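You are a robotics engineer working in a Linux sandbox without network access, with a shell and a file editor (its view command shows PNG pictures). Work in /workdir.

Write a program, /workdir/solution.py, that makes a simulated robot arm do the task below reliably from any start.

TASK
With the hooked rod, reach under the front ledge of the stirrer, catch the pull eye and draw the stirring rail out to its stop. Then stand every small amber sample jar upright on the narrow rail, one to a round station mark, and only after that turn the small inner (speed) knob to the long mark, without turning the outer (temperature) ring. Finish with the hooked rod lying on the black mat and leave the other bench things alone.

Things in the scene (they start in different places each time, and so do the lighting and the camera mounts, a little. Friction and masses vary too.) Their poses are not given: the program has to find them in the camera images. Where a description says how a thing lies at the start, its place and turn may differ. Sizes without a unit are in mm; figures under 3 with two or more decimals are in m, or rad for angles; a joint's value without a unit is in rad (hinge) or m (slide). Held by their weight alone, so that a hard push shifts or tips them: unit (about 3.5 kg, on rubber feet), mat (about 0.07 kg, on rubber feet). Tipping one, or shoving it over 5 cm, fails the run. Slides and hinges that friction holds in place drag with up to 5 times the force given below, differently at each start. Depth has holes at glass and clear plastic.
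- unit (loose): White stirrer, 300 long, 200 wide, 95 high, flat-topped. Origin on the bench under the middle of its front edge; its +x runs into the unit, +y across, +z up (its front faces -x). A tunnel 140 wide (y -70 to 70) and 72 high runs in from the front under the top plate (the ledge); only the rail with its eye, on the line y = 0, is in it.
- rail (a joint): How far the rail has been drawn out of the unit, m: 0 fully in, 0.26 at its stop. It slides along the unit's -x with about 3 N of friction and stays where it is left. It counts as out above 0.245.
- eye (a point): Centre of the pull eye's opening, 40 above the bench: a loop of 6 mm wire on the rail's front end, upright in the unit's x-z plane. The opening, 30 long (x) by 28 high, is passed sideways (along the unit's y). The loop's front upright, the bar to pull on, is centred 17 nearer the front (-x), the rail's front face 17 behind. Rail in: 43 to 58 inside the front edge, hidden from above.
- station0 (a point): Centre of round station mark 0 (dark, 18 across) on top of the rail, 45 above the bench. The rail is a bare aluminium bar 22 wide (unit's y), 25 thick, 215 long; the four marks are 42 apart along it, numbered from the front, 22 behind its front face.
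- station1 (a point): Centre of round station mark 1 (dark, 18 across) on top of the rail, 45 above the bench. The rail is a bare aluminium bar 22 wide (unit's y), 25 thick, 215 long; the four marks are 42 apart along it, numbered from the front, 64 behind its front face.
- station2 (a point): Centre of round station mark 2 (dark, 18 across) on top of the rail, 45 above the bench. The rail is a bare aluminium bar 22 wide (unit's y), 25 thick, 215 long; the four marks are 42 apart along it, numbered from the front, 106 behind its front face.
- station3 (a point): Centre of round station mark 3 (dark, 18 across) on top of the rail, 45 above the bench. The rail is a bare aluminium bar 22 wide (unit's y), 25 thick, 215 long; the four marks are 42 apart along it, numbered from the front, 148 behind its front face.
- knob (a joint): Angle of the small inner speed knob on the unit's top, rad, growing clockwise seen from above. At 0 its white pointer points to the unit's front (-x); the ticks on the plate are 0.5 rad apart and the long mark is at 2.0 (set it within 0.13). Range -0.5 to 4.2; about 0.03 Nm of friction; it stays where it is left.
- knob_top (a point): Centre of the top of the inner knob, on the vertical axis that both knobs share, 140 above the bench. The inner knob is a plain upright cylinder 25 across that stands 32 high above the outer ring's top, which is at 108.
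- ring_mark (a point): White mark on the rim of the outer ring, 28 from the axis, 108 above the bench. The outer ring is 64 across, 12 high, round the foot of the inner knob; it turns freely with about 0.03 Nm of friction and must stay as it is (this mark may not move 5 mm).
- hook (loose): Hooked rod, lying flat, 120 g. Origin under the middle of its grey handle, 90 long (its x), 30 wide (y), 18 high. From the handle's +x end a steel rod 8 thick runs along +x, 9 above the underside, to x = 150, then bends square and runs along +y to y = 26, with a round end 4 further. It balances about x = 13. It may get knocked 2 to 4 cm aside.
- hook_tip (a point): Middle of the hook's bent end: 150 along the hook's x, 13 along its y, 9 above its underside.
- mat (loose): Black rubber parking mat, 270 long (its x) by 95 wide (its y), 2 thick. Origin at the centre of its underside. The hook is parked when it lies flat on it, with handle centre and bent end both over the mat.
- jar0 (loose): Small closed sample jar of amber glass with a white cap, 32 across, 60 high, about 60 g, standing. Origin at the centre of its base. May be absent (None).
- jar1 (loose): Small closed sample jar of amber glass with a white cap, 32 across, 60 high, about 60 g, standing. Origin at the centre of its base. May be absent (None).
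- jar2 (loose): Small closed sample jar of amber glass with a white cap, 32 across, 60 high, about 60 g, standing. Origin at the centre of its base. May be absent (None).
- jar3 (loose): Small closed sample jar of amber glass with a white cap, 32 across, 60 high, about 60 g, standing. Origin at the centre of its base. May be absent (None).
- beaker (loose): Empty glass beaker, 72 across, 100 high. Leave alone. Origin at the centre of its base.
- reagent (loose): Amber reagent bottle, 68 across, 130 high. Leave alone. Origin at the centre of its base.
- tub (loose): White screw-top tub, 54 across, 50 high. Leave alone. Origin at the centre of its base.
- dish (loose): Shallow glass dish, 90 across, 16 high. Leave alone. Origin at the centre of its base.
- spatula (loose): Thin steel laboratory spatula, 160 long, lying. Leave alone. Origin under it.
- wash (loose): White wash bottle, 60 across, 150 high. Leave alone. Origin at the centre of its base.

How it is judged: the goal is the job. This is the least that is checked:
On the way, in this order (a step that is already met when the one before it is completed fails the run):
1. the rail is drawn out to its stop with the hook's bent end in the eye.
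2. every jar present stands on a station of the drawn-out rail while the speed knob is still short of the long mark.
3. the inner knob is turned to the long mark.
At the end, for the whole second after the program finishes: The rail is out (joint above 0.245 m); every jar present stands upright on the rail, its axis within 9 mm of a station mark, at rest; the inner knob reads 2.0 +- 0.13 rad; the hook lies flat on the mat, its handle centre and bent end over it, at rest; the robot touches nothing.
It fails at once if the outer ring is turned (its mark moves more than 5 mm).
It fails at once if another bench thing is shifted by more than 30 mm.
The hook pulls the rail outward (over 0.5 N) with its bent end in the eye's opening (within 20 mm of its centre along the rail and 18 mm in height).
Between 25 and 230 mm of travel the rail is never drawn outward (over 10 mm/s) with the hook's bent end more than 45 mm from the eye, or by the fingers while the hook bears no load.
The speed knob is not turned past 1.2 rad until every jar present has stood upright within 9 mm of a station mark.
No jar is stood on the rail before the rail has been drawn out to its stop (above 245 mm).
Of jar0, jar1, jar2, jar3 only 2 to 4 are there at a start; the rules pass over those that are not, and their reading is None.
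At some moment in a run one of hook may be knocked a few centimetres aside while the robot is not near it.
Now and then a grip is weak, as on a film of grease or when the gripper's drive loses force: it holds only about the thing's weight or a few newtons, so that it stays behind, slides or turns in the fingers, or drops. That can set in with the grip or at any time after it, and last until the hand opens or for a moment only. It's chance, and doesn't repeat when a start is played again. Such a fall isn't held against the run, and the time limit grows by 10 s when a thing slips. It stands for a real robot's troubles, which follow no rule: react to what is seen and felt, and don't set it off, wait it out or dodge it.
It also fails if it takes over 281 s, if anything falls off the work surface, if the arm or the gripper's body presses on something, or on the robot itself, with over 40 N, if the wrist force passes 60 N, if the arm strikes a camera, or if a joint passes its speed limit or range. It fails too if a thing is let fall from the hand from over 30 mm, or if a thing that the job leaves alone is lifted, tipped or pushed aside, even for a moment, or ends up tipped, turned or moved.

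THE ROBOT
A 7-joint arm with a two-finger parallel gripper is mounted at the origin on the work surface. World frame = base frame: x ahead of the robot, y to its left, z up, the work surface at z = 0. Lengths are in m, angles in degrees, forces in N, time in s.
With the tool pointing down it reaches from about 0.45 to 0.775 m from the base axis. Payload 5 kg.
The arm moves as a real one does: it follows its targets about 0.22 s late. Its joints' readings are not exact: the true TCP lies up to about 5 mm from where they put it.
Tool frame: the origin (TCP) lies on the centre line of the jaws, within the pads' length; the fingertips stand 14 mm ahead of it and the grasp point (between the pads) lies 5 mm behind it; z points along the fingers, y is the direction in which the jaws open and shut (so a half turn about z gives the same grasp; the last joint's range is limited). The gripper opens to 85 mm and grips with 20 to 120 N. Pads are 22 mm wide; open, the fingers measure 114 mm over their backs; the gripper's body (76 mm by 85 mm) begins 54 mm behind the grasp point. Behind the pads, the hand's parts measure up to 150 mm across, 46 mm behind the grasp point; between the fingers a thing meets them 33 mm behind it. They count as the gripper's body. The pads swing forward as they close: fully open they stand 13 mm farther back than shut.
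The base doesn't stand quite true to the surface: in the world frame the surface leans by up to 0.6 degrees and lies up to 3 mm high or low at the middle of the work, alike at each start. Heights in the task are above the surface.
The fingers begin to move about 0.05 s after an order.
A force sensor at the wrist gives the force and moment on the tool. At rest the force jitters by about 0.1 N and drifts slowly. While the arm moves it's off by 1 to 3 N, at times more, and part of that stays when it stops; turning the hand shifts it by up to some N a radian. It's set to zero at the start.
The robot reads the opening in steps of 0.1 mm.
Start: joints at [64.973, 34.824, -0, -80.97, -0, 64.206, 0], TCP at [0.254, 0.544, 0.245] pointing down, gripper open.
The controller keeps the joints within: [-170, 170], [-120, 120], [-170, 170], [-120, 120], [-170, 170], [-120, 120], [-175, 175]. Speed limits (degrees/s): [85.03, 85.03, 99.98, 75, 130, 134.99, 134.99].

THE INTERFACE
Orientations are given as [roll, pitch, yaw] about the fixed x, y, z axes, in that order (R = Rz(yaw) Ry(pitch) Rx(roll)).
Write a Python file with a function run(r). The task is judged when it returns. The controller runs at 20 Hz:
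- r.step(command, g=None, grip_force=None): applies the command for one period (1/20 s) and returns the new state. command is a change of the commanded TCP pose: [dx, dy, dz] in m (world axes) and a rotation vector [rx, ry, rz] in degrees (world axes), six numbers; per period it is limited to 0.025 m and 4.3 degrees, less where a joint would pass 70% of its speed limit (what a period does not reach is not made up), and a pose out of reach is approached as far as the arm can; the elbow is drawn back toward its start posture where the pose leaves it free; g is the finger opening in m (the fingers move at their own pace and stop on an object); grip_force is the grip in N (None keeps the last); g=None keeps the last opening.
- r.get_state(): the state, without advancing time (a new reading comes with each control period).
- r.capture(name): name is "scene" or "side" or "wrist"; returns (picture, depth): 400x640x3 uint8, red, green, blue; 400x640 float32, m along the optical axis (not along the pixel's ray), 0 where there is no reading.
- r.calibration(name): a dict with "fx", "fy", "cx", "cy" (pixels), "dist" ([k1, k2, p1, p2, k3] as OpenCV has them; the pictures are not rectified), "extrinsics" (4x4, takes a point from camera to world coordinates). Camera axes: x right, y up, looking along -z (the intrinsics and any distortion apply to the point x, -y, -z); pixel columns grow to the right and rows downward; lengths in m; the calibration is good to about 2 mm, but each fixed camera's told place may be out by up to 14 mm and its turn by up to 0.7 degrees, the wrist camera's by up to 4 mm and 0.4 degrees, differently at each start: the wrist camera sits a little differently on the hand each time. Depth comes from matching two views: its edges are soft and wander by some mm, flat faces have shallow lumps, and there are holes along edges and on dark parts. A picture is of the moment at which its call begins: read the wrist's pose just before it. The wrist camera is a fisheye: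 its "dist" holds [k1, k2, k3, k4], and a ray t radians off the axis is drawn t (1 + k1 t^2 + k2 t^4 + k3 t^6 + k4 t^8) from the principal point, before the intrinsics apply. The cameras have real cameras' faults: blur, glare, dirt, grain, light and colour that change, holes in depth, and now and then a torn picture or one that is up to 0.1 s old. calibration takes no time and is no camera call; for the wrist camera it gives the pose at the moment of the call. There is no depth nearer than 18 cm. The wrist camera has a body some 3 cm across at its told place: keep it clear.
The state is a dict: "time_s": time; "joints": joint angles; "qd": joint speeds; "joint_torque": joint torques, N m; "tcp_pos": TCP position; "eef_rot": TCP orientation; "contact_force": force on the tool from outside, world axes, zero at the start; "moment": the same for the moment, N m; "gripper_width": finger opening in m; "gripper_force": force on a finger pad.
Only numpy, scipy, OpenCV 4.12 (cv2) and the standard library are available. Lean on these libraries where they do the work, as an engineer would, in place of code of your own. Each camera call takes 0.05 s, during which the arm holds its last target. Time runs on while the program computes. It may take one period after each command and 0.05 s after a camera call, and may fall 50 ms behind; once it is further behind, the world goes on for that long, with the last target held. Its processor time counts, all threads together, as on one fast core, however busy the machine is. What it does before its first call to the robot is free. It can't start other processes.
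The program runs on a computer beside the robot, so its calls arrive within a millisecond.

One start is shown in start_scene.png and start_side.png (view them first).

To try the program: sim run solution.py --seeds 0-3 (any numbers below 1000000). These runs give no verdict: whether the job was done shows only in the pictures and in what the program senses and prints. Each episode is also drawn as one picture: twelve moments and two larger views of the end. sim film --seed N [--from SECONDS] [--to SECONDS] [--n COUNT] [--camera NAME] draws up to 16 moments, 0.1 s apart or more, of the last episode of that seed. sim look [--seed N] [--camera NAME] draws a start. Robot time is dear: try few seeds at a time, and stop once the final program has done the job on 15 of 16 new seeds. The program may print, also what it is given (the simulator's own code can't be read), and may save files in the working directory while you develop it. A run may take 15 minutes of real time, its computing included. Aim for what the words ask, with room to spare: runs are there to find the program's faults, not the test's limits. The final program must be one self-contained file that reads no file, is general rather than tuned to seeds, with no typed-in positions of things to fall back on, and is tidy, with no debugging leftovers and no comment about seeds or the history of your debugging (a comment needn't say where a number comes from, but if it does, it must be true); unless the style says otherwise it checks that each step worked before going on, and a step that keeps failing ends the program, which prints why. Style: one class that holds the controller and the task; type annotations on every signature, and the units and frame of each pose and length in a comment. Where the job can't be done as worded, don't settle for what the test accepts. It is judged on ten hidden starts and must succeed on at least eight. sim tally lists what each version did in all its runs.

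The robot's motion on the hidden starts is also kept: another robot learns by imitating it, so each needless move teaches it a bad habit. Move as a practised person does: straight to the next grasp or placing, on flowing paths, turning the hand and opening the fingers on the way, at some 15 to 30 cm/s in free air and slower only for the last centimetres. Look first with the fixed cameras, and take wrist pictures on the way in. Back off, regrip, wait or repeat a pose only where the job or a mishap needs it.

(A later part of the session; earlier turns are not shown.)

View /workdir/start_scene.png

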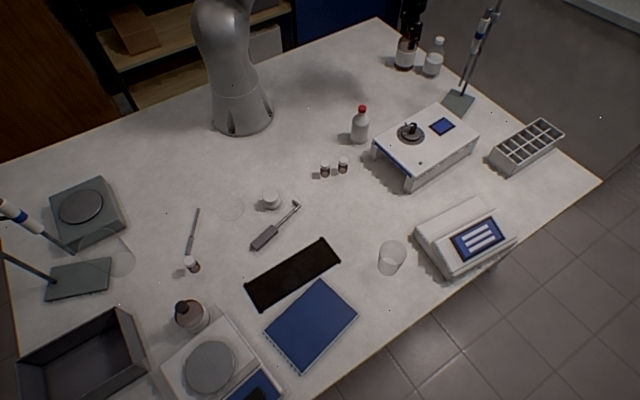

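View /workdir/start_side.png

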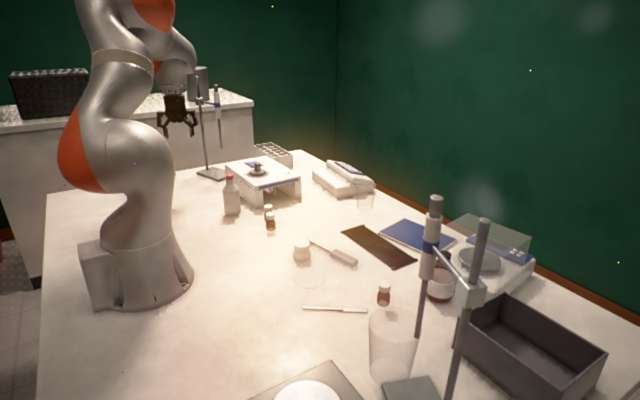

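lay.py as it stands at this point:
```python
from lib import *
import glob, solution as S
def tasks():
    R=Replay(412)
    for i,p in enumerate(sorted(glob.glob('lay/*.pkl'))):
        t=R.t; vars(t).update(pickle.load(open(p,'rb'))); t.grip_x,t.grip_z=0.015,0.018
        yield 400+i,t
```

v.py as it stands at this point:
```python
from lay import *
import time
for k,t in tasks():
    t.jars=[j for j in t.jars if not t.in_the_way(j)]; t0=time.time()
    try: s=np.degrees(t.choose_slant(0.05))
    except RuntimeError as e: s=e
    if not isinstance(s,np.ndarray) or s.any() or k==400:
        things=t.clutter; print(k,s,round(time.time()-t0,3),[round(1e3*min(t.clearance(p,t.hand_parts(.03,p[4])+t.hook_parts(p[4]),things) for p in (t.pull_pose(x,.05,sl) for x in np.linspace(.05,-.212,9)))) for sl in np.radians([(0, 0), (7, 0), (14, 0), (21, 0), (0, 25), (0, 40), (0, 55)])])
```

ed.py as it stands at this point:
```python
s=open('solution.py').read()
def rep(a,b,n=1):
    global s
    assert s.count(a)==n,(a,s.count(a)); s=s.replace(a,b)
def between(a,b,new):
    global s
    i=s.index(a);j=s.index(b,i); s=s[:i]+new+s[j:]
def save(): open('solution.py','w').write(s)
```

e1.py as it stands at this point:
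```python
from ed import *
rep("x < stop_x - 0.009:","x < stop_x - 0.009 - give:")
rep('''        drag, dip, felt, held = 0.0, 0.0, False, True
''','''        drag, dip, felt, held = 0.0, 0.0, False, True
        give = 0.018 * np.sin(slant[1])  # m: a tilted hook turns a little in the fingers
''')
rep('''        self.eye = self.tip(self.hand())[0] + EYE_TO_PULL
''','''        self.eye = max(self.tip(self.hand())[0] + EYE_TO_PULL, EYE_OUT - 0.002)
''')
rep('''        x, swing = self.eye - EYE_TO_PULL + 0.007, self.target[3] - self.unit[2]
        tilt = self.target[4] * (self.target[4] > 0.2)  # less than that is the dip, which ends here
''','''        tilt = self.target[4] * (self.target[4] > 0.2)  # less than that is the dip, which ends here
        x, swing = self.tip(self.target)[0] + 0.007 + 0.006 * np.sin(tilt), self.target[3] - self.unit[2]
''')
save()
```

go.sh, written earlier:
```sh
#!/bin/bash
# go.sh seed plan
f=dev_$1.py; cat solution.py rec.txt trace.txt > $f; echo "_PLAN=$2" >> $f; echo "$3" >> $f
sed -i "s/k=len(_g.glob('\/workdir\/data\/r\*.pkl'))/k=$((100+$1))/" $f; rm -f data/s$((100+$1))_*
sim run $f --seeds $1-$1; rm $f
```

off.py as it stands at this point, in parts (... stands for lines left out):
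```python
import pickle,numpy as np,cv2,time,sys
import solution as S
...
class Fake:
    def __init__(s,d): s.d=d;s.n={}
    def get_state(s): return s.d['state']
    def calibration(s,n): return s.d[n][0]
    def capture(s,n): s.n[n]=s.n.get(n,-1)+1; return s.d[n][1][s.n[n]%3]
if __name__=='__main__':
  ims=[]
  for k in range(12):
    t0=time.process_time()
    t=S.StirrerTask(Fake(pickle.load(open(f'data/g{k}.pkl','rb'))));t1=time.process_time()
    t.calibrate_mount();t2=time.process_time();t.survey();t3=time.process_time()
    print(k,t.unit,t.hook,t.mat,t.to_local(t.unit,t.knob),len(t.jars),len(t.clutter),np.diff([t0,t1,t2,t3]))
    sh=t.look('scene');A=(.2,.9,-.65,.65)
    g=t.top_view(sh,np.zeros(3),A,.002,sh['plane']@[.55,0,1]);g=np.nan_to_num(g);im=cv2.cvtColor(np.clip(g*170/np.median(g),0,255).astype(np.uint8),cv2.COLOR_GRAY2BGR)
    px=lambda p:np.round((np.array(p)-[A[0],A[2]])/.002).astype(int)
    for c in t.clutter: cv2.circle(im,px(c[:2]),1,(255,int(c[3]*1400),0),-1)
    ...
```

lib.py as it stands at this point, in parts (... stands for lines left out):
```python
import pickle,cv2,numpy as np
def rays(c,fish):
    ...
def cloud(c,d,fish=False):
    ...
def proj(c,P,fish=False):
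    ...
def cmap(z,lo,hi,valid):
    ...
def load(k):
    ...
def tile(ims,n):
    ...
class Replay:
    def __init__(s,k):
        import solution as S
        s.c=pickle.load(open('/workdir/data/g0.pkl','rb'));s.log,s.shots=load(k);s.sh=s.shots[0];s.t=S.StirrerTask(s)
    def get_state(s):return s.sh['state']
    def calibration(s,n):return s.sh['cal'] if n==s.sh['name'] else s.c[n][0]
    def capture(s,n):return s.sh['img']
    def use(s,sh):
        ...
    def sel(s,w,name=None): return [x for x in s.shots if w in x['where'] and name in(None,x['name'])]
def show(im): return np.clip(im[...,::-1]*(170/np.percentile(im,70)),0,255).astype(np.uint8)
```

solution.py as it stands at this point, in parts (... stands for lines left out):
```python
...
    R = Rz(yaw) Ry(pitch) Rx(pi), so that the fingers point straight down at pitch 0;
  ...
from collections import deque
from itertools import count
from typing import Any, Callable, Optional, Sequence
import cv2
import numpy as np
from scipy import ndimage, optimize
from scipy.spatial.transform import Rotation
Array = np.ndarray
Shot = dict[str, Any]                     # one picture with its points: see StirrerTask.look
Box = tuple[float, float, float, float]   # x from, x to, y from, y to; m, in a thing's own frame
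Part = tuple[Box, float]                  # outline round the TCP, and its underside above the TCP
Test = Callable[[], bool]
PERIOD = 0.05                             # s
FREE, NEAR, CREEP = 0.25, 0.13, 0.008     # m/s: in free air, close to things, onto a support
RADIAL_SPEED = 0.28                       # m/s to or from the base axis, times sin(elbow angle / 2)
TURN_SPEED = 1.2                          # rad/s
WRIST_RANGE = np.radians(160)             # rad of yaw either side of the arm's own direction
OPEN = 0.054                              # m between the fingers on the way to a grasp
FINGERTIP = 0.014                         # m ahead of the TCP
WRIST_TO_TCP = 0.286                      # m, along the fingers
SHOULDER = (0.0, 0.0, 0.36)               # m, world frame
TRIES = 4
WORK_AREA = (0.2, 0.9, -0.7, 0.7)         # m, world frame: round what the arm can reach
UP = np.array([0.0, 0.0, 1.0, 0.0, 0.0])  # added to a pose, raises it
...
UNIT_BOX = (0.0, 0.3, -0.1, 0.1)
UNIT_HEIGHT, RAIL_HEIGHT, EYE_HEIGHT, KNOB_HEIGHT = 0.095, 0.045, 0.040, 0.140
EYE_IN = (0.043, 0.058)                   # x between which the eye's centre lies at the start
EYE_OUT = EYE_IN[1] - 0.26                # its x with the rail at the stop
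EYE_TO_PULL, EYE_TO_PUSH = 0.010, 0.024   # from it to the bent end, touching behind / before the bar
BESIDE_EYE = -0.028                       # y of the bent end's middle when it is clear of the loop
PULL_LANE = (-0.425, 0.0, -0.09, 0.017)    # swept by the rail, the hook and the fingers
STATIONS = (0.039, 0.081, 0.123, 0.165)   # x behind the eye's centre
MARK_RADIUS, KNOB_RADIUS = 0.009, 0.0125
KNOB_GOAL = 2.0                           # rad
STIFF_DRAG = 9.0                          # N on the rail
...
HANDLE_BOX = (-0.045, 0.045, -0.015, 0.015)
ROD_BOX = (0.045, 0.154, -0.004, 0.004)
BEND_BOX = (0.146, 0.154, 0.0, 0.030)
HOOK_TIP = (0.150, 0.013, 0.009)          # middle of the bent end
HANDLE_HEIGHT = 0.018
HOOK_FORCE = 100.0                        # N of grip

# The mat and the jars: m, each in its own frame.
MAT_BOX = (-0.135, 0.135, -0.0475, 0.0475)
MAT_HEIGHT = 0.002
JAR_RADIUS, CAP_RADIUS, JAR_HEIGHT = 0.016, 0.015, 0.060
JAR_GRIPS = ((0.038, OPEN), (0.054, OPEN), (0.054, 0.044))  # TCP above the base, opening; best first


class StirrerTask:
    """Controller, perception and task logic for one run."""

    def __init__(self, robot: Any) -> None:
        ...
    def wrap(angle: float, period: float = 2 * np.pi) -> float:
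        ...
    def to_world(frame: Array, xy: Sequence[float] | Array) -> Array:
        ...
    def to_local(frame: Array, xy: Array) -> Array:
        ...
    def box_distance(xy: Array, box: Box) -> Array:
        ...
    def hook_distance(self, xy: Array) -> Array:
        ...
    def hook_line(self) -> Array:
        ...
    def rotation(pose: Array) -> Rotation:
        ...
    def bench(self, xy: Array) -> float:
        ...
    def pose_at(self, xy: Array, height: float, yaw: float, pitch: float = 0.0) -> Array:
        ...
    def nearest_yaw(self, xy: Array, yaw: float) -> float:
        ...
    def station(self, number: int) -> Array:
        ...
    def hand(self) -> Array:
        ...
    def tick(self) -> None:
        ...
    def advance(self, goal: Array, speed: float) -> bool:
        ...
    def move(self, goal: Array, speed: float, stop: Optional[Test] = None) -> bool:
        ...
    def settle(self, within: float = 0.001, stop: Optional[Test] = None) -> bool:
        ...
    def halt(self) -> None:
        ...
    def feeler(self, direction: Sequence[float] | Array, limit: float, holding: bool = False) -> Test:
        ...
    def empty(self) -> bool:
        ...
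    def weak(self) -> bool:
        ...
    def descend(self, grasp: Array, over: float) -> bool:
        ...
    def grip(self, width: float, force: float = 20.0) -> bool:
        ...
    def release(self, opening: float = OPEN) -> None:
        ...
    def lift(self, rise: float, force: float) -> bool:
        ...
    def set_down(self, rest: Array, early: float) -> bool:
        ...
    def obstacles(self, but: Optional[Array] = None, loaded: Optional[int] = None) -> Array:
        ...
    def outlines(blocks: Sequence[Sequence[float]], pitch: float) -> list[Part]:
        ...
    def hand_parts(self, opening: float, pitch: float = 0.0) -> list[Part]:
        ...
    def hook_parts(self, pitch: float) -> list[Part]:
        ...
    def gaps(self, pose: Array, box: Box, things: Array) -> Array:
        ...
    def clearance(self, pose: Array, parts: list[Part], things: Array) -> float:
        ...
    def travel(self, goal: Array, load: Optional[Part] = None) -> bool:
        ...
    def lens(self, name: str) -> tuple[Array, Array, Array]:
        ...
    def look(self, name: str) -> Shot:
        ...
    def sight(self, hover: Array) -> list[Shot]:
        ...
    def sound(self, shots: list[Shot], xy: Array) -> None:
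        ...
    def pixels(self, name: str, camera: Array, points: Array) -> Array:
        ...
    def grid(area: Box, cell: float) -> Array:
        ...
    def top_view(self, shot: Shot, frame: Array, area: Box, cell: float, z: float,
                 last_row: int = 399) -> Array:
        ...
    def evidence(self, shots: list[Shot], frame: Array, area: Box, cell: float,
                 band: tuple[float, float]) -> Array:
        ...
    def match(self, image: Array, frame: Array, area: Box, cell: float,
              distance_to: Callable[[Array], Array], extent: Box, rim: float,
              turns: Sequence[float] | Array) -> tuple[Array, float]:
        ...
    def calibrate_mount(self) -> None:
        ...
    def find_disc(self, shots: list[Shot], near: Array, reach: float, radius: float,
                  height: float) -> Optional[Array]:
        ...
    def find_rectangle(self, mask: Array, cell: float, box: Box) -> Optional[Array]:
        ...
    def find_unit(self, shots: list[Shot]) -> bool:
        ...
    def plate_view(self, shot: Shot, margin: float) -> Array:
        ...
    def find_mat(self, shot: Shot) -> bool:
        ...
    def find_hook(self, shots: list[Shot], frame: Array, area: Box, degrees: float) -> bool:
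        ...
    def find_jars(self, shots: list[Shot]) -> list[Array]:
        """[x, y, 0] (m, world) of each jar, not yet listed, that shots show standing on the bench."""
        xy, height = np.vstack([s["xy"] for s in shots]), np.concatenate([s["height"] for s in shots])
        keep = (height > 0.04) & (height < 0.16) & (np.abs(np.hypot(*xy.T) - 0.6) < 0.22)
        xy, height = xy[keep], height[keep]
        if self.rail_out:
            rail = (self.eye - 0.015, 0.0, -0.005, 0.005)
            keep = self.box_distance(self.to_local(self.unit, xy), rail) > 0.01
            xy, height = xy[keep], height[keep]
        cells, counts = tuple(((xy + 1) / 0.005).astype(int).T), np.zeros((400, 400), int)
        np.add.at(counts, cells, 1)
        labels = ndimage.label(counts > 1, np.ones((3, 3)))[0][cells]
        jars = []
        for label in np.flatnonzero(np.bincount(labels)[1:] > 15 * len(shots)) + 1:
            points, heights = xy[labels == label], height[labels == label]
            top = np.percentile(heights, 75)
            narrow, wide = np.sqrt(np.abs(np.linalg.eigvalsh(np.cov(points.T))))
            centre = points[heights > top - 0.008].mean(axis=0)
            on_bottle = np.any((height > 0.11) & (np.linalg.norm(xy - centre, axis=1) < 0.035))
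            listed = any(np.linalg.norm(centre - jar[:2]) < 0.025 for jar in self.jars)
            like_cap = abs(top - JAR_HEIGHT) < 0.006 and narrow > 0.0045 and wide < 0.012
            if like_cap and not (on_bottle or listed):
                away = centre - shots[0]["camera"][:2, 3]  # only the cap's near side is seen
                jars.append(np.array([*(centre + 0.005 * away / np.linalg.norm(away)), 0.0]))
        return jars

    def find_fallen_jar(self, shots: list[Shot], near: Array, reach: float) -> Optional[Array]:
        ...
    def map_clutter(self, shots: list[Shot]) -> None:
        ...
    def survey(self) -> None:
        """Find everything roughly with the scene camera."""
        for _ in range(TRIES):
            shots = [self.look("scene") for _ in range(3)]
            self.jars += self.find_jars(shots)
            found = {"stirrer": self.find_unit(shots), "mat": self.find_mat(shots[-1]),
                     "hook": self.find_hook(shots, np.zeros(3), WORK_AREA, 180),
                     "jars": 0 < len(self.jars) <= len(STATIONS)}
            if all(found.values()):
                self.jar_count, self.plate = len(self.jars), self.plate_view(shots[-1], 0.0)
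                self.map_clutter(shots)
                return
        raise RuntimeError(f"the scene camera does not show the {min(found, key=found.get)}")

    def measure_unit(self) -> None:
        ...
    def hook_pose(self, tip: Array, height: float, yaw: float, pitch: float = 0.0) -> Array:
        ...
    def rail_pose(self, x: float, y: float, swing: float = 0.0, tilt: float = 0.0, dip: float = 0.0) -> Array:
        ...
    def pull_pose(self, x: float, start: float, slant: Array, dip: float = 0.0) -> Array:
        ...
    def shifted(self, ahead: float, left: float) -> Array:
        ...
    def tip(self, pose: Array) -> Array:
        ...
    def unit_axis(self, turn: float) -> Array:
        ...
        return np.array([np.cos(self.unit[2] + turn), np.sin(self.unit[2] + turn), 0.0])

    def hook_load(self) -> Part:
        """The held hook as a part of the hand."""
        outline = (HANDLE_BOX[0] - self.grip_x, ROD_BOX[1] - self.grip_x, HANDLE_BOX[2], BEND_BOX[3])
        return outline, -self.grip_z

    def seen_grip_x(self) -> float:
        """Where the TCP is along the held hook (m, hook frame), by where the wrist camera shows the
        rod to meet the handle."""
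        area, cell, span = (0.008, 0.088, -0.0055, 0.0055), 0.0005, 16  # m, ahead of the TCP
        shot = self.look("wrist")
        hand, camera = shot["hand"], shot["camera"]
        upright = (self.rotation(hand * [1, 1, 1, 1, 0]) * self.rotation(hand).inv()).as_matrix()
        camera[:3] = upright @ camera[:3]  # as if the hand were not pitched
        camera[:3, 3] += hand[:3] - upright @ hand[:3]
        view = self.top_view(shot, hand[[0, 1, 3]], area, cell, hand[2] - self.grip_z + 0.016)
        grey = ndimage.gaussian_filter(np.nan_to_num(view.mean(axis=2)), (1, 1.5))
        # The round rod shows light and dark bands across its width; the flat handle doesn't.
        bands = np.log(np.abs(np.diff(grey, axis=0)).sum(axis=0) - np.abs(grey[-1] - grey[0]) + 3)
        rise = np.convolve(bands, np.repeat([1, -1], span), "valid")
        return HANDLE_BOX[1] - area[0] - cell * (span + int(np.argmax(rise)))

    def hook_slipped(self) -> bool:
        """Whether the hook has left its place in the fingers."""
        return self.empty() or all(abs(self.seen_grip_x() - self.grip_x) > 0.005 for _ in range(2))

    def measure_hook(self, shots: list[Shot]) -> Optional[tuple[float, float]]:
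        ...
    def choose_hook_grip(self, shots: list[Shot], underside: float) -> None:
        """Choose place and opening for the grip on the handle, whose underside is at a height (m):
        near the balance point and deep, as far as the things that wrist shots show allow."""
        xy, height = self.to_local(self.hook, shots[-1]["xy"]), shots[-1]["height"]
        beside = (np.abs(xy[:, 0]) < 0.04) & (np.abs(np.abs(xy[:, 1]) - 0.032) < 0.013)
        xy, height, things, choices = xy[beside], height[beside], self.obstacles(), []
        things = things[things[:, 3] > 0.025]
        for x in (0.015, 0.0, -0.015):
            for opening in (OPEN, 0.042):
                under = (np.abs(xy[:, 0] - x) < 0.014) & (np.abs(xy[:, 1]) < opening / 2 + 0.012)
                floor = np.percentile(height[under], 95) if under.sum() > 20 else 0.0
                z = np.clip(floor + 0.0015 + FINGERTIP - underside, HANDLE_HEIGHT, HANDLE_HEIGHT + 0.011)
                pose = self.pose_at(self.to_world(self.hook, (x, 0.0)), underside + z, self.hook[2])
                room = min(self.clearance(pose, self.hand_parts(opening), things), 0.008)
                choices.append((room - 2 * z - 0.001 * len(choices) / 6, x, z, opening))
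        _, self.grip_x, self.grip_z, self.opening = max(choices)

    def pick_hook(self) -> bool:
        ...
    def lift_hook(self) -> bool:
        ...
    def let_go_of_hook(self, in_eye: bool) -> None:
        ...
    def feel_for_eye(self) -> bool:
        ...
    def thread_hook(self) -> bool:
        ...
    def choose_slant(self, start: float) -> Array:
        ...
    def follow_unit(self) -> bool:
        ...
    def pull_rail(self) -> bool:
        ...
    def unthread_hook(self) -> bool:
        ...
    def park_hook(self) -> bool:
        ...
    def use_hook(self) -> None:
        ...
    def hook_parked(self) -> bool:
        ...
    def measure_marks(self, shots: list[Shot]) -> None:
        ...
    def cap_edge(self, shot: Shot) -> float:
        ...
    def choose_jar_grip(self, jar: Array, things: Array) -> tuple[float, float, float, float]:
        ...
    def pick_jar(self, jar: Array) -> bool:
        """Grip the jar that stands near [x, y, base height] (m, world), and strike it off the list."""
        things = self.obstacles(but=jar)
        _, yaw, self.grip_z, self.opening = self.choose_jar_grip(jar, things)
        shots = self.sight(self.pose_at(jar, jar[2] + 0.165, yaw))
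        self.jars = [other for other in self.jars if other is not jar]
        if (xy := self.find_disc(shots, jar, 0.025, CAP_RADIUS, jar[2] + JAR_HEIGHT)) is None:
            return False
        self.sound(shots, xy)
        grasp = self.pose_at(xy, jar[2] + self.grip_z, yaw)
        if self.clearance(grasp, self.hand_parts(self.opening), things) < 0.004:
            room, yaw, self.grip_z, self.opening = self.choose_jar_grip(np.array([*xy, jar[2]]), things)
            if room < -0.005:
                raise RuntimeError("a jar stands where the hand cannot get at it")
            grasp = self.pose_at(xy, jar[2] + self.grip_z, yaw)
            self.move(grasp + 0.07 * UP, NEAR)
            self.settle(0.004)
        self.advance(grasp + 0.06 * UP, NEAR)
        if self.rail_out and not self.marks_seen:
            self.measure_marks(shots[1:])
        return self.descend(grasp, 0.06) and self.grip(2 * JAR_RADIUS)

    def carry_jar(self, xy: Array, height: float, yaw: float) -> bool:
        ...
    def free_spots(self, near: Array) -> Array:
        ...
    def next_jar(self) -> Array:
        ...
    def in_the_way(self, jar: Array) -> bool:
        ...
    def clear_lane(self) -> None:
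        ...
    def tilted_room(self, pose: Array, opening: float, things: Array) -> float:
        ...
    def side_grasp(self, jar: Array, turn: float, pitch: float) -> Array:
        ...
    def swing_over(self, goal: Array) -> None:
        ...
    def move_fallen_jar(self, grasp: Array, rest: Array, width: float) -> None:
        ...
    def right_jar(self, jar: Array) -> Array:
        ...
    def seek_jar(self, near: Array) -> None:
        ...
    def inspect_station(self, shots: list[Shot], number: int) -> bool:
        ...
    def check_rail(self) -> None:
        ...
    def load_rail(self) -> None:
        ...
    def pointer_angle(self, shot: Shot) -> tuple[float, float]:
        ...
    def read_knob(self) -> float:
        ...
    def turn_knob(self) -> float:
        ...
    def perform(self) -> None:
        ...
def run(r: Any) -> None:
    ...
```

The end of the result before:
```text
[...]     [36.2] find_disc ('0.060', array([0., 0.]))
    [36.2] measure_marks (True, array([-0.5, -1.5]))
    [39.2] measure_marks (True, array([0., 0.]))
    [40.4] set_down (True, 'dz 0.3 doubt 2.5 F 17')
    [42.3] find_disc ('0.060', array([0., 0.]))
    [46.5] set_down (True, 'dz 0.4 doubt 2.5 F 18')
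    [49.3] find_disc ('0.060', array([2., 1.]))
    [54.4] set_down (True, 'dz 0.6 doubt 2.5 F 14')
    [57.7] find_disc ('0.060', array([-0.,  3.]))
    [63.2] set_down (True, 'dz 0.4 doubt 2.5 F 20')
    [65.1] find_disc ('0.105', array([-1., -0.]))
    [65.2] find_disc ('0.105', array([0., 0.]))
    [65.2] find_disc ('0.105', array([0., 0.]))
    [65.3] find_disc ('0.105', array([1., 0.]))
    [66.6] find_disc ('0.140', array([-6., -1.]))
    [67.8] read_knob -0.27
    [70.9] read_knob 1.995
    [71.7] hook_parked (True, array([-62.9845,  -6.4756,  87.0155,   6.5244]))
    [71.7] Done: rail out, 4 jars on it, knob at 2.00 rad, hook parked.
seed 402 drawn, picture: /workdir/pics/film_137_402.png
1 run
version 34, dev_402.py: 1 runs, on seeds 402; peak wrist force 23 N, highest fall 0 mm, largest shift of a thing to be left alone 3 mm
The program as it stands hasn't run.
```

```bash
cd /workdir && cat > v.py <<'EOF'
from lay import *
rows=[]
for k,t in tasks():
    jr=min(t.choose_jar_grip(j,t.obstacles(but=j))[0] for j in t.jars)
    th=t.obstacles(); th2=th[th[:,3]>0.025]
    hk=max(t.clearance(t.pose_at(t.to_world(t.hook,(x,0)),0.018,t.hook[2]),t.hand_parts(o),th2) for x in(.015,0,-.015) for o in(.054,.042))
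    yaw=t.unit[2]+t.wrap(t.mat[2]-t.unit[2],np.pi); tip=t.to_world(np.array([*t.mat[:2],yaw]),(0.087,0.0065)); rest=t.hook_pose(tip,0.011,yaw)
    pk=t.clearance(rest,t.hand_parts(.054),th2)
    t.jars=[j for j in t.jars if not t.in_the_way(j)]
    T=np.array([*t.clutter,*([*j[:2],.016,.06] for j in t.jars)])
    en=min(t.clearance(t.rail_pose(x,y),t.hand_parts(.03)+t.hook_parts(0),T) for x,y in((-.03,-.028),(.05,-.028),(.05,0)))
    s=t.choose_slant(.05); un=min(t.clearance(p,t.hand_parts(.03,p[4])+t.hook_parts(p[4]),T) for p in (t.rail_pose(-.205,y,*s) for y in(0,-.02,-.046)))
    kn=min(t.clearance(t.pose_at(t.knob,0.132,t.unit[2]-a),t.hand_parts(.054),t.clutter) for a in np.arange(0,2.4,.2))
    rows.append([k,*(np.array([jr,hk,pk,en,un,kn])*1e3).round()])
r=np.array(rows); print('jar hook park entry unthread knob'); print(r[(r[:,1:]<12).any(1)]); print(r.min(0))
EOF
python3 v.py; python3 -m pyflakes solution.py; awk 'length>110{print FNR": "length}' solution.py; grep -n -i "seed\|debug\|todo" solution.py; sed -n '/def choose_slant/,/def hook_parked/p' solution.py
```

```text
jar hook park entry unthread knob
[[401.  15.  -5.  15.   3.   8.  15.]
 [402.  15.   2.  15.  15.  15.  15.]
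 [407.   3.  15.  15.  15.  15.  15.]
 [412.  12.  15.  15.  15.  11.  15.]
 [416.  15.   6.  15.  15.  15.  15.]
 [420.  15.  11.  15.  15.  15.  15.]
 [422.  15.   2.  15.  15.  15.  15.]
 [423.  15.  -7.  15.  15.  15.  15.]
 [426.  15.  -4.  15.  15.  15.  15.]
 [437.  15.  10.  15.  15.  15.  15.]]
[400.   3.  -7.  15.   3.   8.  15.]
    def choose_slant(self, start: float) -> Array:
        """The least [swing, tilt] (rad) at which hand and hook pass beside or over what stands near
        the rail's line, in a pull from a unit x (m)."""
        things = np.array([*self.clutter, *([*jar[:2], JAR_RADIUS, JAR_HEIGHT] for jar in self.jars)])
        things = things[self.box_distance(self.to_local(self.unit, things[:, :2]), PULL_LANE) < 0.06]
        best, found = -0.006, None
        for slant in np.radians([(0, 0), (7, 0), (14, 0), (21, 0), (0, 25), (0, 40), (0, 55)]):
            poses = (self.pull_pose(x, start, slant) for x in np.linspace(start, EYE_OUT - EYE_TO_PULL, 9))
            room = min(self.clearance(pose, self.hand_parts(0.03, pose[4]) + self.hook_parts(pose[4]), things)
                       for pose in poses)
            if room > best:
                best, found = room, slant
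            if best > 0.01:
                break
        if found is None:
            raise RuntimeError("something stands in the way of the rail")
        return found

    def follow_unit(self) -> bool:
        """Whether the scene camera shows that the stirrer has slid; if so, its frame is put right."""
        cell, reach = 0.001, 0.03
        view = self.plate_view(self.look("scene"), reach)
        _, score, _, at = cv2.minMaxLoc(cv2.matchTemplate(view, self.plate, cv2.TM_CCOEFF_NORMED))
        shift = cell * np.array(at) - reach
        if score < 0.7 or np.linalg.norm(shift) < 0.003:
            return False
        self.unit[:2] += shift
        self.knob += shift
        self.unit_slid += np.linalg.norm(shift)
        if self.unit_slid > 0.04:
            raise RuntimeError("the stirrer slides before its rail does")
        return True

    def pull_rail(self) -> bool:
        """With the bent end in the eye, draw the rail out until its stop is felt.

        The stirrer slides at little more than a stiff rail's drag. So such a rail is drawn more
        slowly, with the hook bearing down on the eye, and the last stretch is always slow."""
        inward, start, stop_x = self.unit_axis(0), self.tip(self.target)[0], EYE_OUT - EYE_TO_PULL
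        idle, slant, self.grip_force = np.mean(self.forces, axis=0), self.choose_slant(start), HOOK_FORCE
        if abs(self.target[4]) > 0.02:  # gripped where it hung in the eye: level it clear of the bar
            self.move(self.rail_pose(start + 0.005, 0.0), 0.05)
        drag, dip, felt, held = 0.0, 0.0, False, True
        give = 0.018 * np.sin(slant[1])  # m: a tilted hook turns a little in the fingers
        for period in count(1):
            x = self.tip(self.target)[0]
            speed = 0.025 if x < stop_x + 0.014 else 0.06 if x > start - 0.025 else 0.08 if dip else NEAR
            self.advance(self.pull_pose(x - speed * PERIOD, start, slant, dip), FREE)
            x, pull = self.tip(self.hand())[0], (self.state["contact_force"] - idle) @ inward
            held = not self.weak()
            if x > stop_x + 0.005:
                drag = (np.mean(self.forces, axis=0) - idle) @ inward
                dip = max(dip, 0.014 * (drag > STIFF_DRAG))
                if period % 5 == 0:
                    held = held and not self.hook_slipped()
                elif period % 10 == 3 and dip and self.follow_unit():
                    dip = min(dip + 0.002, 0.018)
            else:
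                felt = pull > max(drag + 2.5, 8.0)
            if felt or not held or x < stop_x - 0.009 - give:
                break
        self.halt()
        if dip:
            self.follow_unit()
        self.eye = max(self.tip(self.hand())[0] + EYE_TO_PULL, EYE_OUT - 0.002)
        self.rail_out = self.eye_known = (held and (felt or dip > 0) and self.eye < EYE_OUT + 0.01
                                          and not self.hook_slipped())
        return self.rail_out

    def unthread_hook(self) -> bool:
        """Ease off the bar and take the bent end sideways out of the eye. False if it catches."""
        tilt = self.target[4] * (self.target[4] > 0.2)  # less than that is the dip, which ends here
        x, swing = self.tip(self.target)[0] + 0.007 + 0.006 * np.sin(tilt), self.target[3] - self.unit[2]
        self.move(self.rail_pose(x, 0.0, swing, tilt), 0.06)
        caught = self.feeler(self.unit_axis(np.pi / 2), 8.0)
        if not self.move(self.shifted(0.0, BESIDE_EYE - 0.008), 0.1, caught):
            return False
        away = self.rail_pose(x, BESIDE_EYE - 0.018) + 0.05 * UP if tilt else self.shifted(-0.017, -0.01)
        return self.move(away, NEAR, caught)

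    def park_hook(self) -> bool:
        """Lay the held hook in the middle of the mat."""
        yaw = self.target[3] + self.wrap(self.mat[2] - self.target[3], np.pi)
        tip = self.to_world(np.array([*self.mat[:2], yaw]), (0.087, HOOK_TIP[1] / 2))
        rest = self.hook_pose(tip, MAT_HEIGHT + HOOK_TIP[2], yaw)
        if not self.travel(rest + 0.028 * UP, self.hook_load()):
            return False
        if not self.set_down(rest, 0.012):  # the handle may have sunk or tilted in the fingers
            return False
        self.hook = self.shifted(-self.grip_x, 0.0)[[0, 1, 3]]
        self.release()
        self.move(self.target + 0.04 * UP, NEAR)
        return True

    def use_hook(self) -> None:
        """Draw the rail out, unless it is out, and lay the hook on the mat; regrip after a slip."""
        for _ in range(TRIES + 2):
            in_eye = self.pick_hook()
            if self.rail_out and not in_eye:
                held = self.lift_hook()
            else:
                in_eye = in_eye or self.thread_hook()
                held = in_eye and self.pull_rail() and self.unthread_hook()
                in_eye = in_eye and not held
            if held and self.park_hook():
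                return
            print("The hook slipped or missed the eye: gripping it anew.")
            self.let_go_of_hook(in_eye)
        raise RuntimeError("cannot " + ("park the hook" if self.rail_out else "draw the rail out"))

    def hook_parked(self) -> bool:
```

```bash
cd /workdir && cat > v.py <<'EOF'
from lay import *
for k,t in tasks():
    if k not in (401,402,416,422,423,426): continue
    th=t.obstacles(); th=th[th[:,3]>0.025]
    print(k,'jars',[(t.to_local(t.hook,j[:2])*1e3).round() for j in t.jars if np.linalg.norm(j[:2]-t.hook[:2])<.13],[t.in_the_way(j) for j in t.jars if np.linalg.norm(j[:2]-t.hook[:2])<.13])
    for x in (.03,.015,0,-.015,-.03):
        p=t.pose_at(t.to_world(t.hook,(x,0)),0.018,t.hook[2]); out=[]
        for i,(box,low) in enumerate(t.hand_parts(.042)):
            m=th[:,3]>0.018+low-.006; g=t.gaps(p,box,th[m])
            if len(g) and g.min()<.01: o=th[m][g.argmin()]; out.append((i,round(g.min()*1e3),(t.to_local(t.hook,o[:2])*1e3).round().tolist(),(o[2:]*1e3).round().tolist()))
        print('  ',x,out)
EOF
python3 v.py
```

```text
401 jars [array([-16.,  59.])] [False]
   0.03 [(2, 10, [-16.0, 59.0], [16.0, 60.0])]
   0.015 [(1, 1, [-16.0, 59.0], [16.0, 60.0]), (2, -5, [-16.0, 59.0], [16.0, 60.0])]
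   0 [(0, 7, [-16.0, 59.0], [16.0, 60.0]), (1, -5, [-16.0, 59.0], [16.0, 60.0]), (2, -20, [-16.0, 59.0], [16.0, 60.0])]
   -0.015 [(0, 7, [-16.0, 59.0], [16.0, 60.0]), (1, -5, [-16.0, 59.0], [16.0, 60.0]), (2, -25, [-16.0, 59.0], [16.0, 60.0])]
   -0.03 [(0, 7, [-16.0, 59.0], [16.0, 60.0]), (1, -5, [-16.0, 59.0], [16.0, 60.0]), (2, -22, [-16.0, 59.0], [16.0, 60.0])]
402 jars [array([-19.,  79.])] [False]
   0.03 []
   0.015 [(2, 2, [-19.0, 79.0], [16.0, 60.0])]
   0 [(2, -5, [-19.0, 79.0], [16.0, 60.0])]
   -0.015 [(2, -5, [-19.0, 79.0], [16.0, 60.0])]
   -0.03 [(2, -5, [-19.0, 79.0], [16.0, 60.0])]
416 jars [array([-5., 91.])] [False]
   0.03 []
   0.015 [(2, 6, [-5.0, 91.0], [16.0, 60.0])]
   0 [(2, 6, [-5.0, 91.0], [16.0, 60.0])]
   -0.015 [(2, 6, [-5.0, 91.0], [16.0, 60.0])]
   -0.03 [(2, 7, [-5.0, 91.0], [16.0, 60.0])]
422 jars [array([-3., 86.])] [False]
   0.03 [(2, 6, [-3.0, 86.0], [16.0, 60.0])]
   0.015 [(2, 2, [-3.0, 86.0], [16.0, 60.0])]
   0 [(2, 2, [-3.0, 86.0], [16.0, 60.0])]
   -0.015 [(2, 2, [-3.0, 86.0], [16.0, 60.0])]
   -0.03 [(2, 4, [-3.0, 86.0], [16.0, 60.0])]
423 jars [array([14., 65.]), array([-116.,  -31.])] [False, False]
   0.03 [(1, 1, [14.0, 65.0], [16.0, 60.0]), (2, -20, [14.0, 65.0], [16.0, 60.0])]
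   0.015 [(1, 1, [14.0, 65.0], [16.0, 60.0]), (2, -20, [14.0, 65.0], [16.0, 60.0])]
   0 [(1, 1, [14.0, 65.0], [16.0, 60.0]), (2, -20, [14.0, 65.0], [16.0, 60.0])]
   -0.015 [(1, 4, [14.0, 65.0], [16.0, 60.0]), (2, -7, [14.0, 65.0], [16.0, 60.0])]
   -0.03 [(2, 8, [14.0, 65.0], [16.0, 60.0])]
426 jars [array([-17.,  69.])] [False]
   0.03 []
   0.015 [(1, 10, [-17.0, 69.0], [16.0, 60.0]), (2, -4, [-17.0, 69.0], [16.0, 60.0])]
   0 [(1, 5, [-17.0, 69.0], [16.0, 60.0]), (2, -15, [-17.0, 69.0], [16.0, 60.0])]
   -0.015 [(1, 5, [-17.0, 69.0], [16.0, 60.0]), (2, -15, [-17.0, 69.0], [16.0, 60.0])]
   -0.03 [(1, 5, [-17.0, 69.0], [16.0, 60.0]), (2, -15, [-17.0, 69.0], [16.0, 60.0])]
```

```bash
cd /workdir && cat > e1.py <<'EOF'
from ed import *
rep("for x in (0.015, 0.0, -0.015):","for x in (0.015, 0.0, -0.015, 0.03, -0.03):")
rep("beside = (np.abs(xy[:, 0]) < 0.04)","beside = (np.abs(xy[:, 0]) < 0.045)")
rep("(0.008, 0.088, -0.0055, 0.0055)","(0.002, 0.09, -0.0055, 0.0055)")
save()
EOF
python3 e1.py; cat > v.py <<'EOF'
from lib import *
for k in (412,502):
    R=Replay(k); o=[]
    for sh in R.sel('seen_grip_x'):
        R.use(sh); o.append(R.t.seen_grip_x()-R.t.grip_x)
    print(k,(np.array(o)*1e3).round(1))
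EOF
python3 v.py; ./go.sh 402 "[]" "def _main(t):
    t.calibrate_mount(); t.survey(); t.measure_unit(); t.clear_lane(); t.use_hook(); print('grip',t.grip_x); t.pick_jar(t.next_jar())" 2>&1 | grep -v "choose_jar\|follow_unit"; sim tally | tail -2
```

```text
412 [-0.5 -0.   0.5  0.5  0.5  0.5  1.   1.   1.   1.   1.   1.   1.   1.   1.   1.   1.   1. ]
502 [-0.  -0.   0.5  0.5  0.5  0.5  0.5  0.5  0.5  1.   1.   1.   1.   0.5 -0.   0.5  0.5 -0. ]
seed 402: ran (39.02 s, 0.32 s of it while the program computed)
  peaks (forces smoothed over 0.04 s; joint_speed as a share of its limit): {'wrist_N': 23.26, 'joint_speed': 0.61}
  printed:
    saving 502
    [0.5] survey (4, array([ 2.5546, -0.965 , -3.7249]))
    [3.8] find_disc ('0.060', array([3., 3.]))
    [7.9] set_down (True, 'dz 1.6 doubt 2.5 F 16')
    [9.9] find_disc ('0.060', array([2., 0.]))
    [13.9] set_down (True, 'dz 1.8 doubt 2.5 F 12')
    [16.2] measure_hook (array([ 0.009, -0.   ]), array([ 0.5064, -0.2415,  1.5708]))
    [21.7] choose_slant [ 0. 55.]
    [27.5] pull_rail (True, 'eye -204.0', 'drag 12.2', 'peak 15.4')
    [33.7] set_down (True, 'dz 2.0 doubt 12.0 F 18')
    [34.3] grip 0.0295
    [36.3] find_disc ('0.060', array([0., 0.]))
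    [36.3] measure_marks (True, array([ 0.  , -0.75]))
seed 402 drawn, picture: /workdir/pics/film_138_402.png
1 run
version 35, dev_402.py: 1 runs, on seeds 402; peak wrist force 23 N, highest fall 0 mm, largest shift of a thing to be left alone 2 mm
The program as it stands hasn't run.
```

```bash
cd /workdir && python3 -m pyflakes solution.py; md5sum solution.py; for b in 500-503 504-507; do sim run solution.py --seeds $b | grep -v "drawn\|printed"; sim tally | tail -1; done
```

```text
e1a6486161e281b433d16fecd7d2b809  solution.py
seed 500: ran (40.82 s, 0.27 s of it while the program computed)
  peaks (forces smoothed over 0.04 s; joint_speed as a share of its limit): {'wrist_N': 24.38, 'joint_speed': 0.55}
    The grip gave way: gripping anew.
    Done: rail out, 2 jars on it, knob at 1.99 rad, hook parked.
seed 501: ran (58.71 s, 0.41 s of it while the program computed)
  peaks (forces smoothed over 0.04 s; joint_speed as a share of its limit): {'wrist_N': 20.16, 'joint_speed': 0.56}
    The hook is not well on the mat: parking it again.
    The grip gave way: gripping anew.
    Done: rail out, 3 jars on it, knob at 2.00 rad, hook parked.
seed 502: ran (35.67 s, 0.22 s of it while the program computed)
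  peaks (forces smoothed over 0.04 s; joint_speed as a share of its limit): {'wrist_N': 23.57, 'joint_speed': 0.46}
    Done: rail out, 1 jars on it, knob at 1.98 rad, hook parked.
seed 503: ran (57.64 s, 0.34 s of it while the program computed)
  peaks (forces smoothed over 0.04 s; joint_speed as a share of its limit): {'wrist_N': 25.68, 'joint_speed': 0.47}
    The hook is not well on the mat: parking it again.
    Done: rail out, 3 jars on it, knob at 2.00 rad, hook parked.
4 run
version 36, solution.py as it stands: 4 runs, on seeds 500-503; peak wrist force 26 N, highest fall 0 mm, largest shift of a thing to be left alone 2 mm
seed 504: ran (55.43 s, 0.38 s of it while the program computed)
  peaks (forces smoothed over 0.04 s; joint_speed as a share of its limit): {'wrist_N': 25.04, 'joint_speed': 0.45}
    Done: rail out, 4 jars on it, knob at 1.98 rad, hook parked.
seed 505: ran (67.2 s, 0.35 s of it while the program computed)
  peaks (forces smoothed over 0.04 s; joint_speed as a share of its limit): {'wrist_N': 22.46, 'joint_speed': 0.58}
    The hook is not well on the mat: parking it again.
    Done: rail out, 4 jars on it, knob at 1.98 rad, hook parked.
seed 506: ran (62.9 s, 0.35 s of it while the program computed)
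  peaks (forces smoothed over 0.04 s; joint_speed as a share of its limit): {'wrist_N': 32.44, 'joint_speed': 0.56}
    Done: rail out, 3 jars on it, knob at 2.00 rad, hook parked.
seed 507: ran (67.42 s, 0.42 s of it while the program computed)
  peaks (forces smoothed over 0.04 s; joint_speed as a share of its limit): {'wrist_N': 23.59, 'joint_speed': 0.58}
    The hook is not well on the mat: parking it again.
    Done: rail out, 3 jars on it, knob at 1.98 rad, hook parked.
4 run
version 36, solution.py as it stands: 8 runs, on seeds 500-507; peak wrist force 32 N, highest fall 0 mm, largest shift of a thing to be left alone 3 mm
```

```bash
cd /workdir && cp $(ls -t pics/film_*_502.png | head -1) pics/b.png; cat solution.py rec.txt trace.txt > /dev/null; ./go.sh 502 "[]" "def _main(t):
    t.survey(); print(t.jars,t.unit)
    t.lenses['side']=t.lens('side'); [t.robot.capture('side') for _ in range(3)]" | tail -5; cat > v.py <<'EOF'
from lib import *
log,sh=load(602)
ims=[]
for s in (sh[0],sh[-1]):
    im,d=s['img']; z=cloud(s['cal'],d)[...,2]
    ims+=[show(im),cmap(z,-0.01,0.15,d>0)]
cv2.imwrite('pics/a.png',tile(ims,2))
EOF
python3 v.py
```

View /workdir/pics/a.png

```text
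  printed:
    saving 602
    [0.4] survey (1, array([0., 0., 0.]))
    [0.4] [array([ 0.5416, -0.3986,  0.    ])] [0.5241 0.1947 1.6575]
1 run
```

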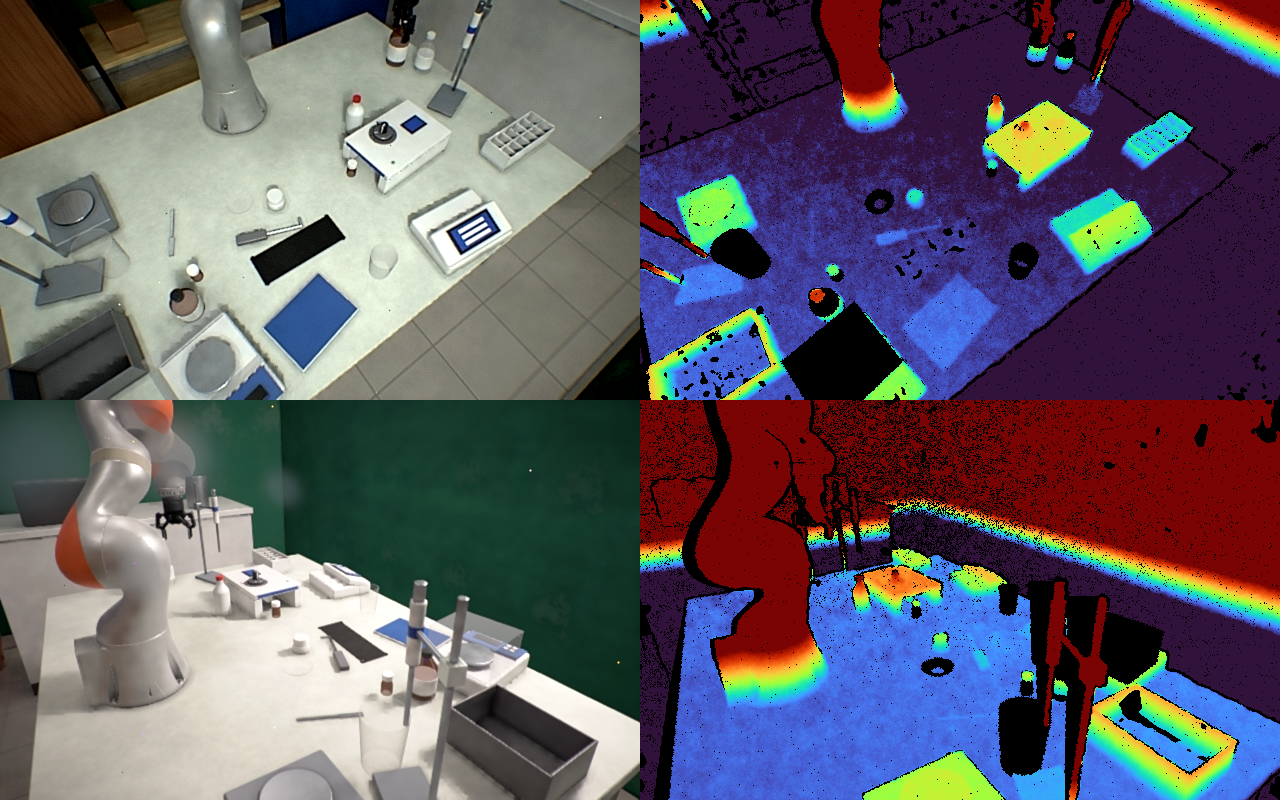

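```bash
cd /workdir && cat > v.py <<'EOF'
from lib import *
R=Replay(602); S=[R.use(x) for x in R.sel('survey','scene')]; t=R.t; t.find_unit(S)
xy=t.to_local(t.unit,np.vstack([s['xy'] for s in S])); h=np.concatenate([s['height'] for s in S])
m=(h>0.04)&(abs(xy[:,0]+.02)<.08)&(abs(xy[:,1])<.13)
im=np.zeros((640,1040,3),np.uint8); col=cmap(h[m][None],0.04,0.1,np.ones((1,m.sum()),bool))[0]
for p,c in zip(xy[m],col): cv2.circle(im,(int(520-p[1]*4000),int(240-p[0]*4000)),2,c.tolist(),-1)
cv2.rectangle(im,(120,0),(920,240),(255,255,255)); cv2.imwrite('pics/a.png',im)
EOF
python3 v.py
```

View /workdir/pics/a.png

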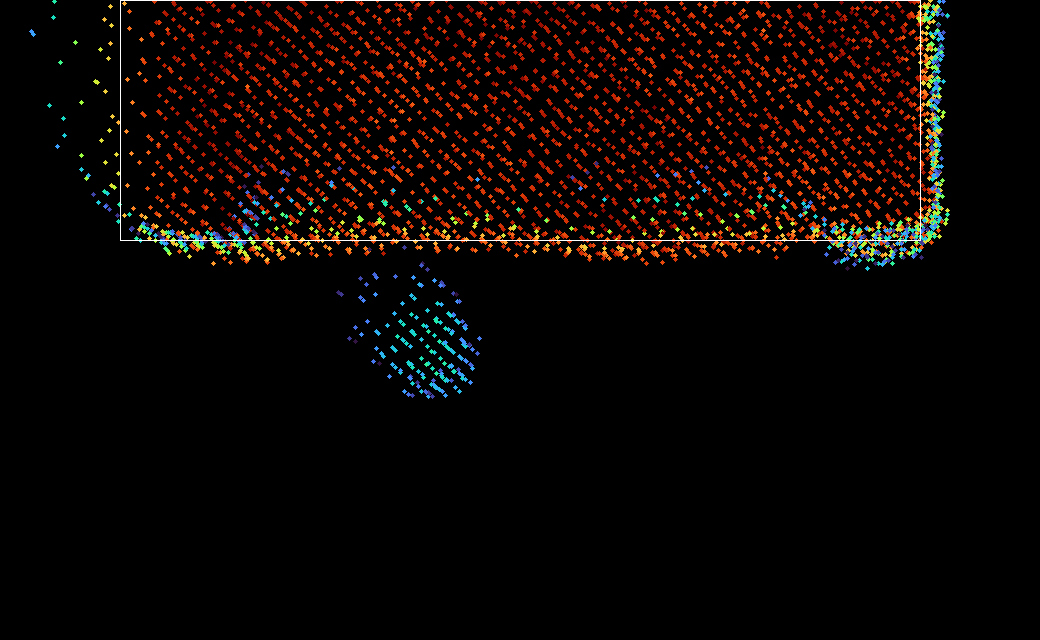

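```bash
cd /workdir && cp solution.py v36.txt && cat > e1.py <<'EOF'
from ed import *
rep('''        if self.rail_out:
            rail = (self.eye - 0.015, 0.0, -0.005, 0.005)
            keep = self.box_distance(self.to_local(self.unit, xy), rail) > 0.01
            xy, height = xy[keep], height[keep]
''','''        local = self.to_local(self.unit, xy)  # a cap close to the stirrer or its rail would merge with it
        keep = self.box_distance(local, UNIT_BOX) > 0.008
        if self.rail_out:
            keep &= self.box_distance(local, (self.eye - 0.015, 0.0, -0.005, 0.005)) > 0.01
        xy, height = xy[keep], height[keep]
''')
rep('''            self.jars += self.find_jars(shots)
            found = {"stirrer": self.find_unit(shots), "mat": self.find_mat(shots[-1]),
                     "hook": self.find_hook(shots, np.zeros(3), WORK_AREA, 180),
                     "jars": 0 < len(self.jars) <= len(STATIONS)}
            if all(found.values()):
                self.jar_count, self.plate = len(self.jars), self.plate_view(shots[-1], 0.0)
''','''            found = {"stirrer": self.find_unit(shots), "mat": self.find_mat(shots[-1]),
                     "hook": self.find_hook(shots, np.zeros(3), WORK_AREA, 180)}
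            self.jars += self.find_jars(shots)
            found["jars"] = 0 < len(self.jars) <= len(STATIONS)
            if all(found.values()):
                self.jar_count, self.plate = max(len(self.jars), FEWEST_JARS), self.plate_view(shots[-1], 0.0)
''')
rep('''JAR_GRIPS = ''','''FEWEST_JARS = 2
JAR_GRIPS = ''')
save()
EOF
python3 e1.py; python3 -m pyflakes solution.py; awk 'length>110{print FNR": "length}' solution.py; sed -n 1,25p off.py | head -40; cat > v.py <<'EOF'
from lib import *
import solution as S, importlib.machinery as M
O=M.SourceFileLoader('old','v36.txt').load_module()
class Fake:
    def __init__(s,k): s.c=pickle.load(open(f'data/g{k}.pkl','rb')); s.i=0
R=Replay(602); Sx=[R.use(x) for x in R.sel('survey','scene')]; t=R.t; t.find_unit(Sx); t.jars=[]
t.jars=t.find_jars(Sx); t.jar_count=2
for j in t.jars: print(t.to_local(t.unit,j[:2])*1e3, t.choose_jar_grip(j,t.obstacles(but=j)), t.in_the_way(j))
c=pickle.load(open('data/g0.pkl','rb')); print({k:type(v) for k,v in c.items()}, [type(x) for x in c['scene']])
EOF
python3 v.py
```

```text
import pickle,numpy as np,cv2,time,sys
import solution as S
np.set_printoptions(suppress=True,precision=3,linewidth=200)
class Fake:
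    def __init__(s,d): s.d=d;s.n={}
    def get_state(s): return s.d['state']
    def calibration(s,n): return s.d[n][0]
    def capture(s,n): s.n[n]=s.n.get(n,-1)+1; return s.d[n][1][s.n[n]%3]
if __name__=='__main__':
  ims=[]
  for k in range(12):
    t0=time.process_time()
    t=S.StirrerTask(Fake(pickle.load(open(f'data/g{k}.pkl','rb'))));t1=time.process_time()
    t.calibrate_mount();t2=time.process_time();t.survey();t3=time.process_time()
    print(k,t.unit,t.hook,t.mat,t.to_local(t.unit,t.knob),len(t.jars),len(t.clutter),np.diff([t0,t1,t2,t3]))
    sh=t.look('scene');A=(.2,.9,-.65,.65)
    g=t.top_view(sh,np.zeros(3),A,.002,sh['plane']@[.55,0,1]);g=np.nan_to_num(g);im=cv2.cvtColor(np.clip(g*170/np.median(g),0,255).astype(np.uint8),cv2.COLOR_GRAY2BGR)
    px=lambda p:np.round((np.array(p)-[A[0],A[2]])/.002).astype(int)
    for c in t.clutter: cv2.circle(im,px(c[:2]),1,(255,int(c[3]*1400),0),-1)
    for f,b in((t.unit,S.UNIT_BOX),(t.mat,S.MAT_BOX),(t.hook,S.HANDLE_BOX),(t.hook,S.ROD_BOX),(t.hook,S.BEND_BOX)):
        cv2.polylines(im,[px(t.to_world(f,[(b[0],b[2]),(b[1],b[2]),(b[1],b[3]),(b[0],b[3])]))],True,(0,0,255))
    for j in t.jars+[t.knob,t.unit[:2]]: cv2.circle(im,px(j),8,(0,255,0))
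    ims.append(im[::-1])
  cv2.imwrite('pics/a.png',np.vstack([np.hstack(ims[i*6:i*6+6]) for i in range(2)]))
[-23.0085  25.6768] (np.float64(0.003008461504183709), np.float64(1.6575346179714239), 0.054, 0.054) True
[-592.607    33.9852] (np.float64(0.015), np.float64(1.6575346179714239), 0.038, 0.054) False
{'state': <class 'dict'>, 'scene': <class 'tuple'>, 'side': <class 'tuple'>, 'wrist': <class 'tuple'>} [<class 'dict'>, <class 'list'>]
```

```bash
cd /workdir && sed -i 's/self.hand_parts(self.opening), things) < 0.004:/self.hand_parts(self.opening), things) < 0.008:/' solution.py && cat > v.py <<'EOF'
from off import *
import importlib.machinery as M
O=M.SourceFileLoader('old','v36.txt').load_module()
for k in range(12):
    d=pickle.load(open(f'data/g{k}.pkl','rb')); a=S.StirrerTask(Fake(d)); a.survey(); b=O.StirrerTask(Fake(d)); b.survey()
    print(k,len(a.jars),len(b.jars),np.abs(np.array(a.jars)-b.jars).max() if len(a.jars)==len(b.jars) else 'DIFF')
EOF
python3 v.py; ./go.sh 502 "[]" 2>&1 | grep -v "seen_grip\|follow_unit"; sim tally | tail -2
```

```text
0 4 4 0.0
1 3 3 0.0
2 4 4 0.0
3 3 3 0.0
4 3 3 0.0
5 4 4 0.0
6 3 3 0.0
7 2 2 0.0
8 3 3 0.0
9 3 3 0.0
10 2 2 0.0
11 3 3 0.0
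seed 502: ran (50.42 s, 0.27 s of it while the program computed)
  peaks (forces smoothed over 0.04 s; joint_speed as a share of its limit): {'wrist_N': 29.93, 'joint_speed': 0.46}
  printed:
    saving 602
    [0.4] survey (2, array([-0.895 , -0.4237, -2.939 ]))
    [3.0] choose_jar_grip (array([-24.,  24.]), array([0.0036, 0.    , 0.054 , 0.054 ]))
    [4.0] find_disc ('0.060', array([-1.,  5.]))
    [4.0] choose_jar_grip (array([-24.,  29.]), array([0.0042, 0.    , 0.054 , 0.054 ]))
    [11.7] set_down (True, 'dz -0.3 doubt 31.1 F 28')
    [12.2] choose_jar_grip (array([-56.,  80.]), array([0.015, 0.   , 0.038, 0.054]))
    [14.2] measure_hook (array([ 0.009, -0.   ]), array([ 0.5111, -0.2143,  1.2217]))
    [19.2] choose_slant [0. 0.]
    [22.8] pull_rail (True, 'eye -204.0', 'drag 8.0', 'peak 14.7')
    [25.8] set_down (True, 'dz 2.3 doubt 12.0 F 18')
    [26.4] choose_jar_grip (array([-56.,  80.]), array([0.015, 0.   , 0.038, 0.054]))
    [28.4] find_disc ('0.060', array([-0., -1.]))
    [28.5] measure_marks (True, array([-0.5,  0.5]))
    [31.3] measure_marks (True, array([-0.5,  0.5]))
    [32.4] set_down (True, 'dz 1.1 doubt 2.5 F 13')
    [32.9] choose_jar_grip (array([-593.,   30.]), array([ 0.015 , -2.2689,  0.038 ,  0.054 ]))
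    [35.4] find_disc ('0.060', array([-3., 10.]))
    [40.7] set_down (True, 'dz 1.4 doubt 2.5 F 11')
    [42.6] find_disc ('0.105', array([0., 0.]))
    [42.6] find_disc ('0.105', array([-0., -1.]))
    [44.0] find_disc ('0.140', array([-8.,  2.]))
    [45.2] read_knob -0.225
    [48.3] read_knob 1.988
    [49.1] hook_parked (True, array([-58.9666, -14.4631,  91.0334,  -1.4631]))
    [49.1] Done: rail out, 2 jars on it, knob at 1.99 rad, hook parked.
seed 502 drawn, picture: /workdir/pics/film_148_502.png
1 run
version 38, dev_502.py: 1 runs, on seeds 502; peak wrist force 30 N, highest fall 0 mm, largest shift of a thing to be left alone 2 mm
The program as it stands hasn't run.
```

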